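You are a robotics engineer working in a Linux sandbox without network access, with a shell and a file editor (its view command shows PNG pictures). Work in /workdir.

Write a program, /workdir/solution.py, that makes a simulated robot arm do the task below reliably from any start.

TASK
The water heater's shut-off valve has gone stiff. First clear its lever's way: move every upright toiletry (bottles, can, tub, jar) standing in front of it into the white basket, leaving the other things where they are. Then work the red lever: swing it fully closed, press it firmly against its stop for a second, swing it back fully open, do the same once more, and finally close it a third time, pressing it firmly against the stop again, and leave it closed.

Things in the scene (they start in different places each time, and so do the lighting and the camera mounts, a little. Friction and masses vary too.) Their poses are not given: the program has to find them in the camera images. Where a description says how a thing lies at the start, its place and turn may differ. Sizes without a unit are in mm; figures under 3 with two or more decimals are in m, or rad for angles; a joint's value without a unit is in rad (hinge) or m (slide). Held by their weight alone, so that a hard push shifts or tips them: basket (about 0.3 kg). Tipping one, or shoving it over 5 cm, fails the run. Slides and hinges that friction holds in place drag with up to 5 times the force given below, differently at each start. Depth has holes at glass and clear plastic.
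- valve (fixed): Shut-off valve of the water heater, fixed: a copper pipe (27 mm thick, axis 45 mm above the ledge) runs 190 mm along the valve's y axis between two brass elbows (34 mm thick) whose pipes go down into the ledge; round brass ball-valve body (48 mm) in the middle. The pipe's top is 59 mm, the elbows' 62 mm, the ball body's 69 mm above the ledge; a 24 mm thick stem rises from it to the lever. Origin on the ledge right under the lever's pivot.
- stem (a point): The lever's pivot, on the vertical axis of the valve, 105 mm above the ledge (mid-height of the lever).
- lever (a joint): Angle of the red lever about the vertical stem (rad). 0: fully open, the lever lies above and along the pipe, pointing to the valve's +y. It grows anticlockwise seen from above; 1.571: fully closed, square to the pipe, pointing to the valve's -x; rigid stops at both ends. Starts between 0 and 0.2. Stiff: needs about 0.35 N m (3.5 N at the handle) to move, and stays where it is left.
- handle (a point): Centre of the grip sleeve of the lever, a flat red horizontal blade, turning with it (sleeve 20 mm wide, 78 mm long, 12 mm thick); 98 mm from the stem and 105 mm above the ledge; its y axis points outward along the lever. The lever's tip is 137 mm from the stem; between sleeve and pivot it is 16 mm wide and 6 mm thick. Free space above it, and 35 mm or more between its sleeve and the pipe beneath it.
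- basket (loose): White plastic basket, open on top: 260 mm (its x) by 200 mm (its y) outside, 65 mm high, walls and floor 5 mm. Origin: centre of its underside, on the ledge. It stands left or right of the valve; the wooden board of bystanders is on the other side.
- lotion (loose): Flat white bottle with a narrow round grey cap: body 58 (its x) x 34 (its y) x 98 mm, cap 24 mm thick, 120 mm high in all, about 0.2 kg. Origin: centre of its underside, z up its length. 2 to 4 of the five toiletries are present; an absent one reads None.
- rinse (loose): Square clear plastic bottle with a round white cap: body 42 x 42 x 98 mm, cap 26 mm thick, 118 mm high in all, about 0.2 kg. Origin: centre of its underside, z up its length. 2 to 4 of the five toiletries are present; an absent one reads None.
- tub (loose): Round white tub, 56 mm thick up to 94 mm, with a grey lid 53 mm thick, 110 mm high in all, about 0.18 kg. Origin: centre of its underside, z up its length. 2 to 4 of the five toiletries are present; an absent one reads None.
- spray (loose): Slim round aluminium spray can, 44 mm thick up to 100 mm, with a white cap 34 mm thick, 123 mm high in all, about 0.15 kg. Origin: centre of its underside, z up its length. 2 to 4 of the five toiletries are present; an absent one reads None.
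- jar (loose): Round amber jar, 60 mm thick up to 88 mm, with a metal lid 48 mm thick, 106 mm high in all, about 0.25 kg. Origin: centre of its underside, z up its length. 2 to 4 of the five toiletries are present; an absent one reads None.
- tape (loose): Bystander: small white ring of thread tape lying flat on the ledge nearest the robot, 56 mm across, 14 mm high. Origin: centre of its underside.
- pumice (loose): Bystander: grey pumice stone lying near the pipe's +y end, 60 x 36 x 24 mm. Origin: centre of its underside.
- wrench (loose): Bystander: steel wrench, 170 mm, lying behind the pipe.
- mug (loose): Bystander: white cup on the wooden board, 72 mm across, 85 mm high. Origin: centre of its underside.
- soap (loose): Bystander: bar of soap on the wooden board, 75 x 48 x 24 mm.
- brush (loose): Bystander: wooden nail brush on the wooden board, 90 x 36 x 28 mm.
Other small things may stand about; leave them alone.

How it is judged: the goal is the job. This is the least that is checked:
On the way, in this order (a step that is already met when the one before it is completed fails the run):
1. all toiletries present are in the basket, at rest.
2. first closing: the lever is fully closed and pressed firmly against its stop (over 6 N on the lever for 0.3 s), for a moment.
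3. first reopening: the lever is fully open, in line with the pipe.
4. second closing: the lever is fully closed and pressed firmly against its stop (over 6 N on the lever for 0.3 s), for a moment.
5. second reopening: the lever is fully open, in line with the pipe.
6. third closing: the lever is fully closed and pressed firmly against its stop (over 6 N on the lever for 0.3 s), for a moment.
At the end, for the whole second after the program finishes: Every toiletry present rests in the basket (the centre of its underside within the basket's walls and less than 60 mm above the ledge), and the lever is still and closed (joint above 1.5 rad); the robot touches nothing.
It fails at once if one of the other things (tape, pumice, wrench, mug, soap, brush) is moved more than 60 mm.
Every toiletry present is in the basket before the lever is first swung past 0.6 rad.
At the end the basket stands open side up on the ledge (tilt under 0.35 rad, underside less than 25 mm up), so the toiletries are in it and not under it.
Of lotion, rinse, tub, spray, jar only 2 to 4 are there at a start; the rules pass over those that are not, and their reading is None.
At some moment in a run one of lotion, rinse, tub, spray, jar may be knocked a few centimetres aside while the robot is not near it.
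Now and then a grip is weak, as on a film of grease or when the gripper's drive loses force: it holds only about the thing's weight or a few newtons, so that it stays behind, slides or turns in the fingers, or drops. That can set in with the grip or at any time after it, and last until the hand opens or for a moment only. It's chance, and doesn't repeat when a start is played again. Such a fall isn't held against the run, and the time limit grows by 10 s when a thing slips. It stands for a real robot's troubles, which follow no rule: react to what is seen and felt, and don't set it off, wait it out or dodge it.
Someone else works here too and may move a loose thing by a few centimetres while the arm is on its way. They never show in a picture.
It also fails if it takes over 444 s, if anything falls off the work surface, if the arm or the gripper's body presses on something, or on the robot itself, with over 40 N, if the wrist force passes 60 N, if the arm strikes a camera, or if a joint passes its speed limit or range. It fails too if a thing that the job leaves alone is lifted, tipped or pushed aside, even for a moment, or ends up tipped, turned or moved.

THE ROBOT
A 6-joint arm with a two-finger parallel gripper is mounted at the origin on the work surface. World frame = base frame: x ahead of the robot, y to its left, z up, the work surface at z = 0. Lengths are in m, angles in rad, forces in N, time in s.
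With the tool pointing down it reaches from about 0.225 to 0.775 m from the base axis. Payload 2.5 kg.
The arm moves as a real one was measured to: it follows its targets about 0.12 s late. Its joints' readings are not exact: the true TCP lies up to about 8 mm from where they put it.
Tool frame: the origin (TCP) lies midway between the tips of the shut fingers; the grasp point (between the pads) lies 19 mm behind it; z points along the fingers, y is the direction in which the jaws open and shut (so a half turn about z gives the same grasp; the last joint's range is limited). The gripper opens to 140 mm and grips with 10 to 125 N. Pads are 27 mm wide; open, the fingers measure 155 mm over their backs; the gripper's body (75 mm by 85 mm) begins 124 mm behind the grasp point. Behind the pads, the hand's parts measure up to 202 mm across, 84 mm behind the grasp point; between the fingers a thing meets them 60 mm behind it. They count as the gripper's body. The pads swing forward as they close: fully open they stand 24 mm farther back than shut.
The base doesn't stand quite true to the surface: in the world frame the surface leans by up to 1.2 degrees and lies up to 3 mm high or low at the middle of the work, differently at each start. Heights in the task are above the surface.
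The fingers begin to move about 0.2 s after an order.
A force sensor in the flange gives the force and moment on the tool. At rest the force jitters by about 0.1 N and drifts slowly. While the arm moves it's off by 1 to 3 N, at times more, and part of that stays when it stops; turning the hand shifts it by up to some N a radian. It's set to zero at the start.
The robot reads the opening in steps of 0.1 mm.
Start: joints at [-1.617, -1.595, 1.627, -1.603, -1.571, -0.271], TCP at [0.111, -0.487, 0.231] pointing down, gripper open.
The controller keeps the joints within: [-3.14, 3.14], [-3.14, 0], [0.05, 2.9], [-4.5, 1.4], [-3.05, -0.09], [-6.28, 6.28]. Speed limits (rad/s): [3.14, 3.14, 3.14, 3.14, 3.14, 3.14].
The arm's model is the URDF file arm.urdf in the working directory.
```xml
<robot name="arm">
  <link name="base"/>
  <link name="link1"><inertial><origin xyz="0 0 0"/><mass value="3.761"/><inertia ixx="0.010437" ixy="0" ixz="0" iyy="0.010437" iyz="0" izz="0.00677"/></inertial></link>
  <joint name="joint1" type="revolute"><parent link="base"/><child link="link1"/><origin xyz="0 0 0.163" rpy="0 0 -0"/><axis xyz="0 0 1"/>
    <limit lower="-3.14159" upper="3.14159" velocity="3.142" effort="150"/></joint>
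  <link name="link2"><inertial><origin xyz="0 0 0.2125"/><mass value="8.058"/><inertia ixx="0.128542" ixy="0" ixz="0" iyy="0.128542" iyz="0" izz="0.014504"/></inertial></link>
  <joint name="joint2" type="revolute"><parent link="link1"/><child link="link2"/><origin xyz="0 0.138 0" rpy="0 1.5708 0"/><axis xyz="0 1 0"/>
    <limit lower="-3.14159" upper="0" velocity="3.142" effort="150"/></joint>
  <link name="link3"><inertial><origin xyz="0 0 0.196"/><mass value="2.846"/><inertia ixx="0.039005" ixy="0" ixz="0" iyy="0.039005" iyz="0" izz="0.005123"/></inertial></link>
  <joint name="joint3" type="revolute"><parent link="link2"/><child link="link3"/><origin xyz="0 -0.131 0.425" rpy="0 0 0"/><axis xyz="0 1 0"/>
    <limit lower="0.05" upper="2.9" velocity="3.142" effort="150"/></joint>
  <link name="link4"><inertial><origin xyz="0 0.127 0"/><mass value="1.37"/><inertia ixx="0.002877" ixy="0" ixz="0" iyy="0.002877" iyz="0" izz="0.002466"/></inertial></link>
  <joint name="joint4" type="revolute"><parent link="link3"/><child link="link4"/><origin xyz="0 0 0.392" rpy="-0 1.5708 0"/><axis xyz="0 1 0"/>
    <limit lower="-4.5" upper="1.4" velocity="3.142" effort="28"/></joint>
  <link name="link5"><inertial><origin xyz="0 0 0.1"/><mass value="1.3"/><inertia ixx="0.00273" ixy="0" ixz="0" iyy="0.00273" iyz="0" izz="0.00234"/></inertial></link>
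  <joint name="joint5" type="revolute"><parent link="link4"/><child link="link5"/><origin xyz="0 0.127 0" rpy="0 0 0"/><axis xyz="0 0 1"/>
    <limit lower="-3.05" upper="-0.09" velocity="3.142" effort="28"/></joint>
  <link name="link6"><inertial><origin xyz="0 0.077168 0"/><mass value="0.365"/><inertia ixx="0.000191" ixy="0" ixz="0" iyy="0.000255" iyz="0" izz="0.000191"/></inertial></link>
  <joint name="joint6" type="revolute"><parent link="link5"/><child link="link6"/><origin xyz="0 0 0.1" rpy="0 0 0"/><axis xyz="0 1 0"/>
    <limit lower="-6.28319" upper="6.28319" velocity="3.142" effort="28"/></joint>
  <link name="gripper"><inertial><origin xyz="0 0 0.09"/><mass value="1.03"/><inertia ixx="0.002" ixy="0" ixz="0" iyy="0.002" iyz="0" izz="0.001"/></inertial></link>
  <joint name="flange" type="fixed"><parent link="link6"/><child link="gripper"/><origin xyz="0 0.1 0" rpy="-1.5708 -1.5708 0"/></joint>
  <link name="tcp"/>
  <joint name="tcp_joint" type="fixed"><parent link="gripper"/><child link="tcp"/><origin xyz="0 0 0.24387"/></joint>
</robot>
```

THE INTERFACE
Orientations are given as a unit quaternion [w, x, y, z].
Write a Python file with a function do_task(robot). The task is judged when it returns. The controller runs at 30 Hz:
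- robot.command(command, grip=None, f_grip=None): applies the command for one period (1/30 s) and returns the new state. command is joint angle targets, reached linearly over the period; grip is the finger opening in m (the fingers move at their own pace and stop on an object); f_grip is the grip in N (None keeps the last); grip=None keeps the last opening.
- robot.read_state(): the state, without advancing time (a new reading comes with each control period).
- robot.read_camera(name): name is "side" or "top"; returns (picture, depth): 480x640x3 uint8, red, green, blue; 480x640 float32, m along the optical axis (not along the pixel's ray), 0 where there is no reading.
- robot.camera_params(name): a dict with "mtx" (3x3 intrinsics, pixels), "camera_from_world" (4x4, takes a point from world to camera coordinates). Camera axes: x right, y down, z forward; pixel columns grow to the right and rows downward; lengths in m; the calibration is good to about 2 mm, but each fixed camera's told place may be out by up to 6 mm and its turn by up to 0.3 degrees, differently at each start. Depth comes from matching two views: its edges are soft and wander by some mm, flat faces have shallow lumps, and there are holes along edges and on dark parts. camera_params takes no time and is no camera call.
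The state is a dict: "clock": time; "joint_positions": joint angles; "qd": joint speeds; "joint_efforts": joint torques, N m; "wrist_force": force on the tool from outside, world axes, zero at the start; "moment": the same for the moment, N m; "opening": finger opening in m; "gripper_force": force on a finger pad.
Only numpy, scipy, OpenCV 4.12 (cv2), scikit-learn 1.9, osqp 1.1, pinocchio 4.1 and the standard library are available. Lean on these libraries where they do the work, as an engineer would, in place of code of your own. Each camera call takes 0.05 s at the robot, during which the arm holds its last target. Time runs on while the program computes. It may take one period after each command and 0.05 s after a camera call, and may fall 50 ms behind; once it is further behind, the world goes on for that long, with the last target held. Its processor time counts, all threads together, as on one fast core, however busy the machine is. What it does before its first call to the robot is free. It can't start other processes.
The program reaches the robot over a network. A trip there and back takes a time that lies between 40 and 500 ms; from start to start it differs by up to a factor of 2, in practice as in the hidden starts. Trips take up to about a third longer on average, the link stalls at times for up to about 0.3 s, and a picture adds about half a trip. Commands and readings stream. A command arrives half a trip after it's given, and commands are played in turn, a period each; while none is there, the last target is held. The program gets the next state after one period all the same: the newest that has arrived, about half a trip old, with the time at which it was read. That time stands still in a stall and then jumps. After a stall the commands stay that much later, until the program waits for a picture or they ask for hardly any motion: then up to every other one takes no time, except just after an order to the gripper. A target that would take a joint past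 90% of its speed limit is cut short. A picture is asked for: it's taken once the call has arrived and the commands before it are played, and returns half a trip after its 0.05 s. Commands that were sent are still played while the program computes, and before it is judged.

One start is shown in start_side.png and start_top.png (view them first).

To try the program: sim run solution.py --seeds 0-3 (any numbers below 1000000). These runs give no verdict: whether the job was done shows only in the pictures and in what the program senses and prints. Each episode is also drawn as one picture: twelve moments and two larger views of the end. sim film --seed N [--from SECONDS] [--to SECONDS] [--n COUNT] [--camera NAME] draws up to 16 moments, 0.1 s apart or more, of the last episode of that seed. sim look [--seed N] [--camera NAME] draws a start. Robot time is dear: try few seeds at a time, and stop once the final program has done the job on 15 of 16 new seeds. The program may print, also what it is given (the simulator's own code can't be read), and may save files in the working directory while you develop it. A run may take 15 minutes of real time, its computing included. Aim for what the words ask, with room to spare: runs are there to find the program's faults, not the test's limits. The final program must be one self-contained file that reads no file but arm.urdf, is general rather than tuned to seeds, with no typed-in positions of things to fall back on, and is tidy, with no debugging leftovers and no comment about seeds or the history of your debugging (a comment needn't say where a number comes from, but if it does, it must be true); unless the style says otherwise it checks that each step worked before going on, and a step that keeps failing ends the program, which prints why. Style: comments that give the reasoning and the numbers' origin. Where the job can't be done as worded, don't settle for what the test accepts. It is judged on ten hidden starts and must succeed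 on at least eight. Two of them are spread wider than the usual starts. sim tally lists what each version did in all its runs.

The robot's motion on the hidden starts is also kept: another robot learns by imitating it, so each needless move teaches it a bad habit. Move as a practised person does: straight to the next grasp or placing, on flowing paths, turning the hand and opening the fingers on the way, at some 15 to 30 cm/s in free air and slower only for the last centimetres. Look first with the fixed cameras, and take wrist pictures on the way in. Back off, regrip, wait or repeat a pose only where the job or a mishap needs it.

View /workdir/start_side.png

View /workdir/start_top.png

```bash
cd /workdir; ls -la; sim --help; sim run --help; sim look --help; sim film --help; nproc; python -V
```

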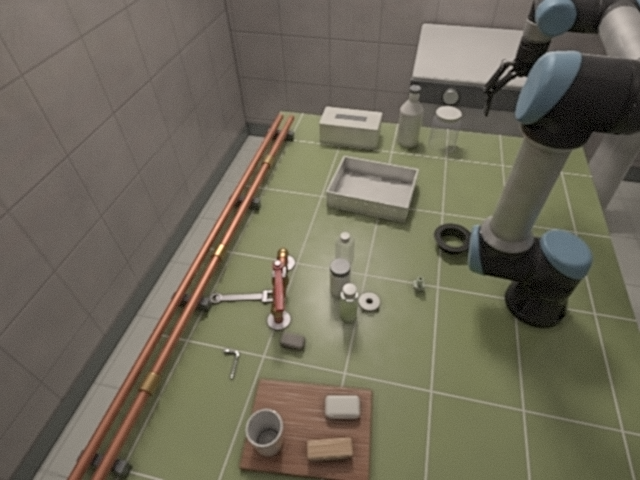

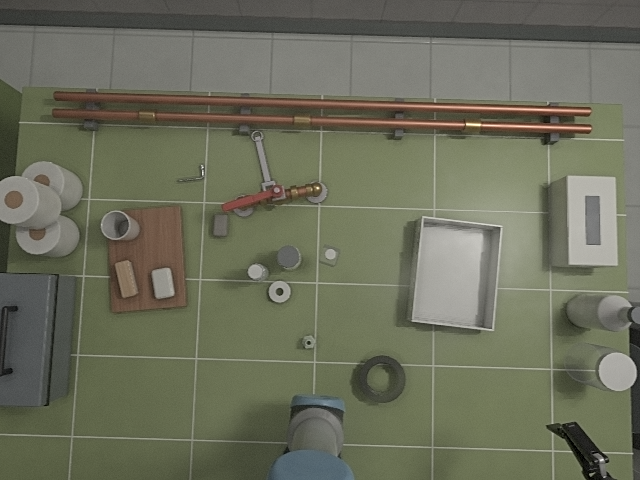

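```text
total 832
drwxr-xr-x  3 agent agent   4096 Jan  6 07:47 .
drwxr-xr-x 23 root  root    4096 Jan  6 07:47 ..
-rw-r--r--  1 agent agent   2854 Jan  1  1970 arm.urdf
drwxr-xr-x  2 agent agent   4096 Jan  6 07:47 pics
-rw-r--r--  1 agent agent 434475 Jan  1  1970 start_side.png
-rw-r--r--  1 agent agent 393379 Jan  1  1970 start_top.png
usage: sim [-h] {run,look,film,tally} ...

positional arguments:
  {run,look,film,tally}

options:
  -h, --help            show this help message and exit
usage: sim run [-h] [--seeds SEEDS] [--film] program

positional arguments:
  program

options:
  -h, --help     show this help message and exit
  --seeds SEEDS
  --film
usage: sim look [-h] [--seed SEED] [--camera CAMERA]

options:
  -h, --help       show this help message and exit
  --seed SEED
  --camera CAMERA
usage: sim film [-h] [--seed SEED] [--from START] [--to STOP] [--n N]
                [--camera CAMERA]

options:
  -h, --help       show this help message and exit
  --seed SEED
  --from START
  --to STOP
  --n N
  --camera CAMERA
4
Python 3.13.15
```

```bash
cd /workdir; mkdir -p data; cat > cap.py <<'E'
import numpy as np, pickle, time, os
def do_task(robot):
    d={}
    s=robot.read_state(); print(s)
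    for k in range(3):
        for n in ("top","side"):
            d[n,k]=robot.read_camera(n); d[n]=robot.camera_params(n)
            print(robot.read_state()['clock'])
    d['s']=s
    i=0
    while os.path.exists(f'data/c{i}.pkl'): i+=1
    pickle.dump(d,open(f'data/c{i}.pkl','wb')); print(i, d['top'], d['side'])
E
time sim run cap.py --seeds 0-1; ls data pics; sim tally
```

```text
seed 0: ran (3.94 s)
  peaks (forces smoothed over 0.04 s; joint_speed as a share of its limit): {'wrist_N': 0.04, 'joint_speed': 0.0}
  printed:
    {'clock': 0.0, 'joint_positions': array([-1.6173  , -1.5945  ,  1.6272  , -1.6035  , -1.5708  , -0.271308]), 'qd': array([ 1.07210853e-03, -8.41510013e-04, -2.16536280e-03, -1.47126868e-03,
           -2.09182051e-03,  5.02747753e-05]), 'joint_efforts': array([-1.37626075e-01, -2.19796194e+01, -2.37543907e+01, -2.69346909e+00,
           -1.85715695e-03,  6.94161762e-03]), 'wrist_force': array([0., 0., 0.]), 'moment': array([-3.48337114e-05, -4.90121448e-04,  2.96479561e-04]), 'gripper_force': 0.0, 'opening': 0.139997}
    0.3167
    0.7333
    1.1917
    1.6417
    2.075
    2.5167
    1 {'mtx': array([[484.27076321,   0.        , 311.8218915 ],
           [  0.        , 484.27076321, 244.52900188],
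           [  0.        ,   0.        ,   1.        ]]), 'camera_from_world': array([[ 0.01105591, -0.99987328, -0.01145399, -0.01309545],
           [-0.99417849, -0.00976374, -0.10730236,  0.56228113],
           [ 0.10717693,  0.01257364, -0.99416045,  1.18619788],
           [ 0.        ,  0.        ,  0.        ,  1.        ]])} {'mtx': array([[421.32950416,   0.        , 327.88134178],
           [  0.        , 421.32950416, 241.3822379 ],
           [  0.        ,   0.        ,   1.        ]]), 'camera_from_world': array([[-0.96645392, -0.25679712, -0.00469568,  0.53678959],
           [-0.18989327,  0.72673303, -0.66015123,  0.17111317],
           [ 0.17293744, -0.63711407, -0.75111803,  1.1257176 ],
           [ 0.        ,  0.        ,  0.        ,  1.        ]])}
seed 1: ran (4.45 s)
  peaks (forces smoothed over 0.04 s; joint_speed as a share of its limit): {'wrist_N': 0.03, 'joint_speed': 0.0}
  printed:
    {'clock': 0.0, 'joint_positions': array([-1.6173  , -1.5945  ,  1.6272  , -1.6035  , -1.5708  , -0.271296]), 'qd': array([-0.00063722,  0.00030794, -0.00210958,  0.00043253,  0.00266325,
            0.00220208]), 'joint_efforts': array([ 4.30689902e-01, -2.25643056e+01, -2.37133314e+01, -2.66584225e+00,
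            4.71458870e-02,  1.61430278e-02]), 'wrist_force': array([0., 0., 0.]), 'moment': array([0.00568079, 0.00378697, 0.00214058]), 'gripper_force': 0.0, 'opening': 0.139997}
    0.3583
    0.8917
    1.3917
    1.9417
    2.4583
    2.9917
    0 {'mtx': array([[484.27076321,   0.        , 311.8218915 ],
           [  0.        , 484.27076321, 244.52900188],
           [  0.        ,   0.        ,   1.        ]]), 'camera_from_world': array([[ 0.01470877, -0.99953931,  0.02654838, -0.02575446],
           [-0.9953935 , -0.01715314, -0.09432678,  0.56442021],
           [ 0.09473871, -0.02503865, -0.99518724,  1.1722481 ],
           [ 0.        ,  0.        ,  0.        ,  1.        ]])} {'mtx': array([[421.32950416,   0.        , 327.88134178],
           [  0.        , 421.32950416, 241.3822379 ],
           [  0.        ,   0.        ,   1.        ]]), 'camera_from_world': array([[-0.97536858, -0.22003199,  0.01555836,  0.5268928 ],
           [-0.17402134,  0.7242302 , -0.66723848,  0.16422668],
           [ 0.13554598, -0.65351093, -0.74468164,  1.13667751],
           [ 0.        ,  0.        ,  0.        ,  1.        ]])}
2 run
data:
c0.pkl
c1.pkl

pics:
version 1, cap.py: 2 runs, on seeds 0-1; peak wrist force 0 N, highest fall 0 mm, largest shift of a thing to be left alone 0 mm
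The program as it stands hasn't run.

real	0m9.591s
user	0m0.040s
sys	0m0.004s
```

```bash
cd /workdir; for s in 0 1 2 3 4 5 6 7 8 9 10 11; do sim look --seed $s --camera top; done; sim look --seed 3; ls pics
```

```text
picture: /workdir/pics/look_1.png
picture: /workdir/pics/look_2.png
picture: /workdir/pics/look_3.png
picture: /workdir/pics/look_4.png
picture: /workdir/pics/look_5.png
picture: /workdir/pics/look_6.png
picture: /workdir/pics/look_7.png
picture: /workdir/pics/look_8.png
picture: /workdir/pics/look_9.png
picture: /workdir/pics/look_10.png
picture: /workdir/pics/look_11.png
picture: /workdir/pics/look_12.png
picture: /workdir/pics/look_13.png
look_1.png
look_10.png
look_11.png
look_12.png
look_13.png
look_2.png
look_3.png
look_4.png
look_5.png
look_6.png
look_7.png
look_8.png
look_9.png
```

```bash
cd /workdir; python -c "
import cv2,numpy as np
I=[cv2.imread(f'pics/look_{i}.png') for i in range(1,13)]
print(I[0].shape)
for k in range(2):
  J=I[6*k:6*k+6]
  cv2.imwrite(f'm{k}.png',np.vstack([np.hstack(J[:3]),np.hstack(J[3:])]))
"
```

View /workdir/m0.png

View /workdir/m1.png

```text
(480, 640, 3)
```

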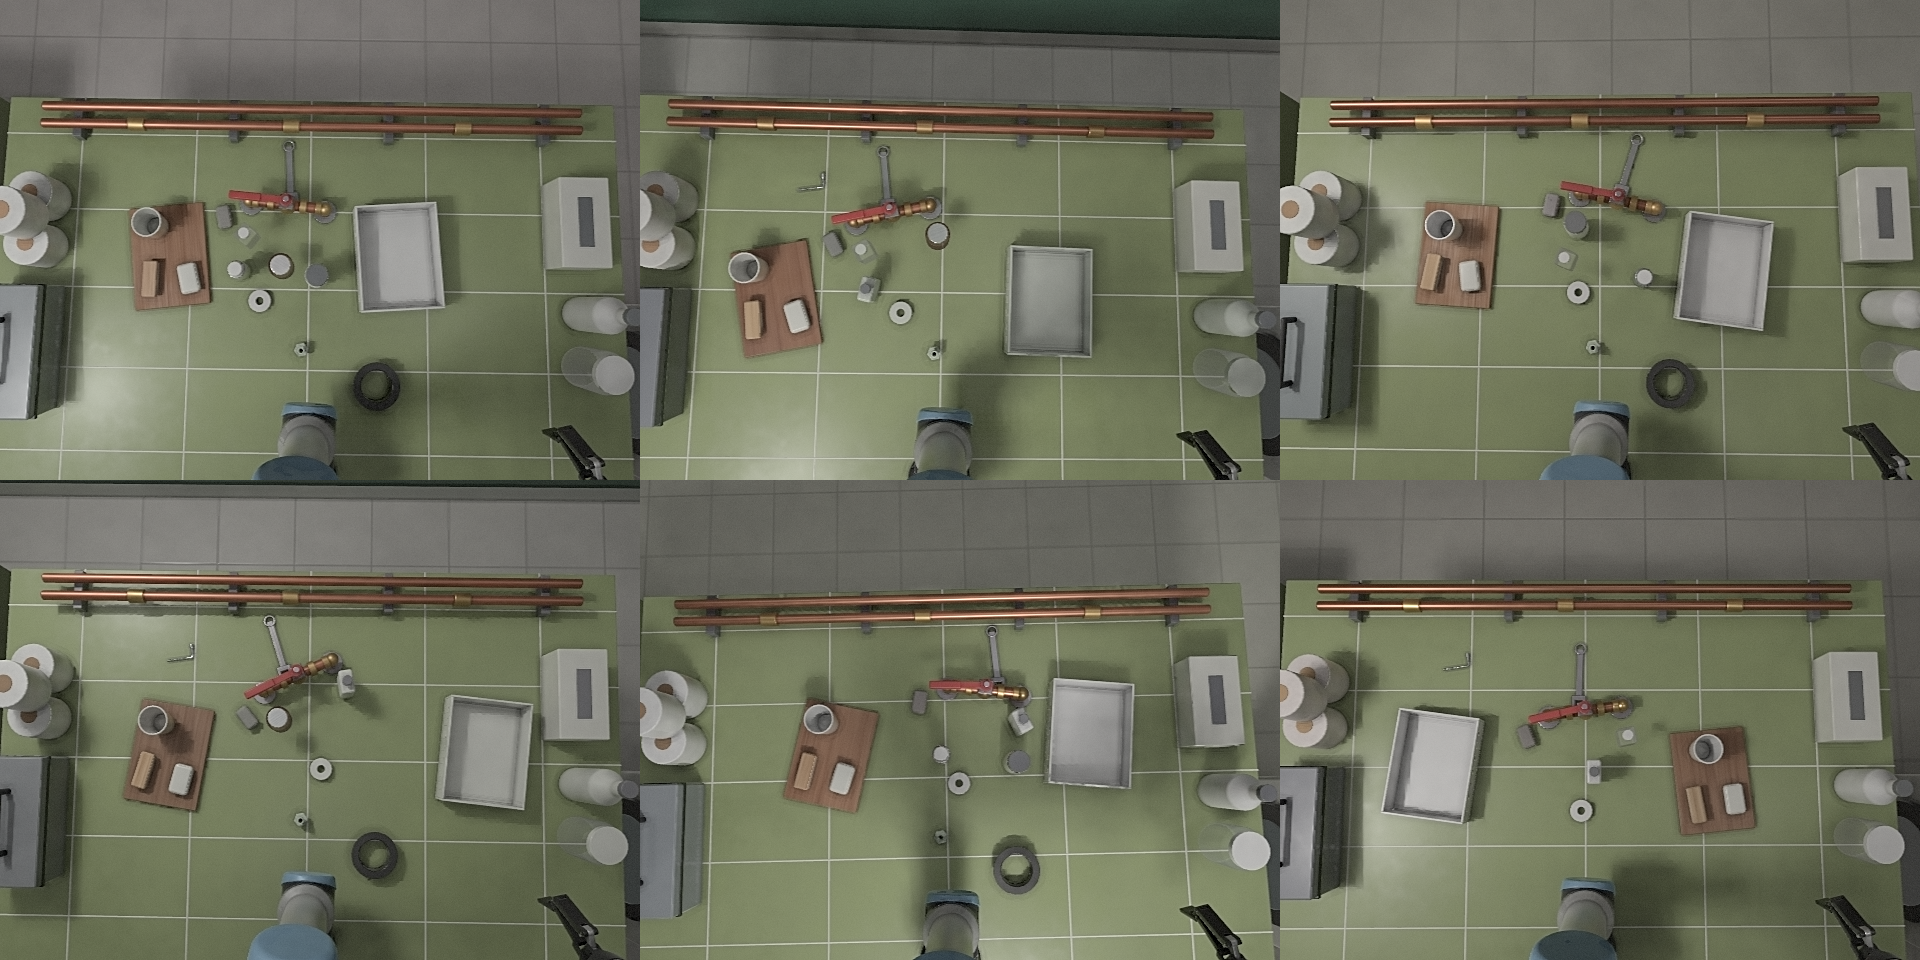

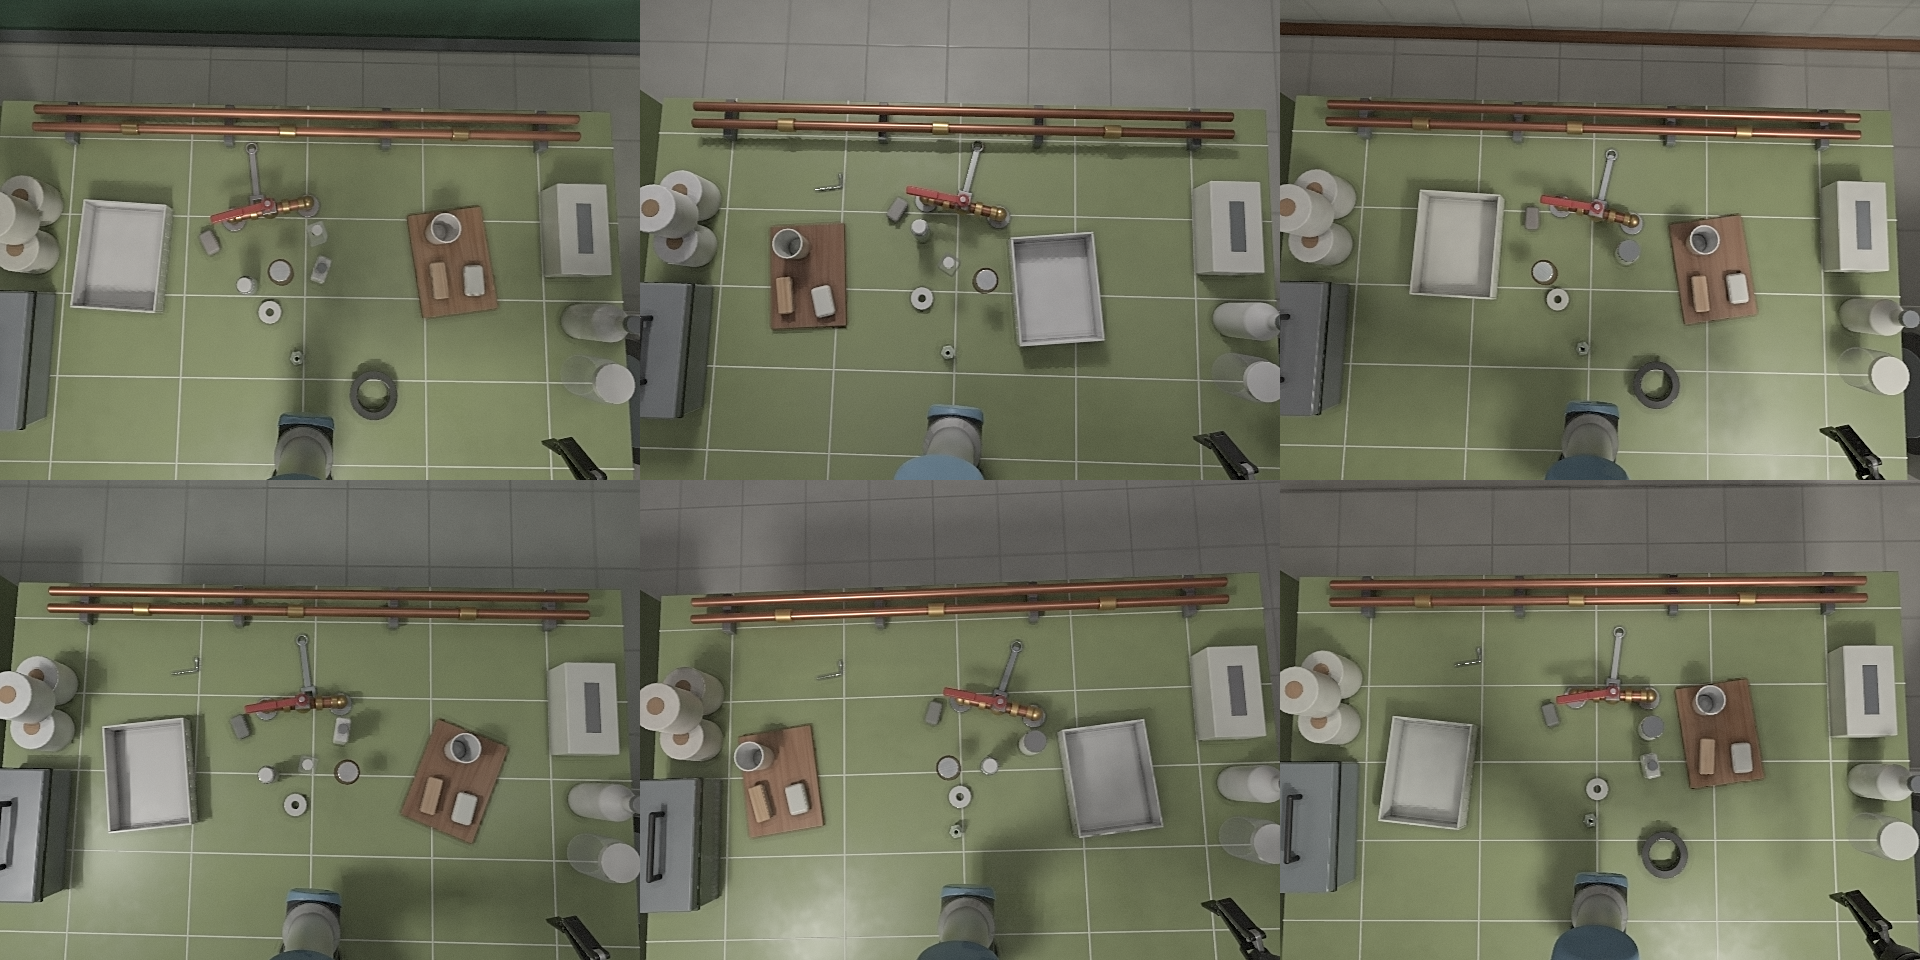

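```bash
cd /workdir; cat > cap.py <<'E'
import numpy as np, pickle, time, os
def do_task(robot):
    d={}
    for k in range(2):
        for n in ("top","side"):
            d[n,k]=robot.read_camera(n); d[n]=robot.camera_params(n)
    i=int(abs(d['top']['camera_from_world'][0,0])*1e7)
    pickle.dump(d,open(f'data/t{i}.pkl','wb')); print('ID',i, robot.read_state()['clock'])
E
mv data/c1.pkl data/s0.pkl; mv data/c0.pkl data/s1.pkl
sim run cap.py --seeds 2-11 > o.txt; python - <<'E'
import re,os
t=open('o.txt').read()
for s,i,c in re.findall(r'seed (\d+):.*?ID (\d+) (\S+)',t,re.S): os.rename(f'data/t{i}.pkl',f'data/s{s}.pkl'); print(s,c)
E
cat > viz.py <<'E'
import pickle,numpy as np,cv2,sys
def cloud(dep,p):
    K=p['mtx'];T=np.linalg.inv(p['camera_from_world'])
    v,u=np.mgrid[:480,:640]
    P=np.stack([(u-K[0,2])/K[0,0]*dep,(v-K[1,2])/K[1,1]*dep,dep],-1)
    return P@T[:3,:3].T+T[:3,3]
rows=[]
for s in map(int,sys.argv[1:]):
    d=pickle.load(open(f'data/s{s}.pkl','rb')); r=[]
    for n,(x,y) in (('top',(210,170)),('side',(230,200))):
        im,dep=d[n,0]; P=cloud(dep,d[n]); z=P[...,2]
        c=cv2.applyColorMap(np.clip((z+.01)/.14*255,0,255).astype(np.uint8),cv2.COLORMAP_TURBO); c[dep==0]=0
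        for a in (im[...,::-1],c): r.append(cv2.resize(a[y:y+160,x:x+160],None,fx=3,fy=3,interpolation=cv2.INTER_NEAREST))
    rows.append(np.hstack(r))
cv2.imwrite('v.png',np.vstack(rows))
E
python viz.py 0 6 9
```

View /workdir/v.png

```text
2 2.1333
3 1.5083
4 1.525
5 2.375
6 1.7083
7 1.6583
8 1.875
9 1.65
10 2.0083
11 1.5917
```

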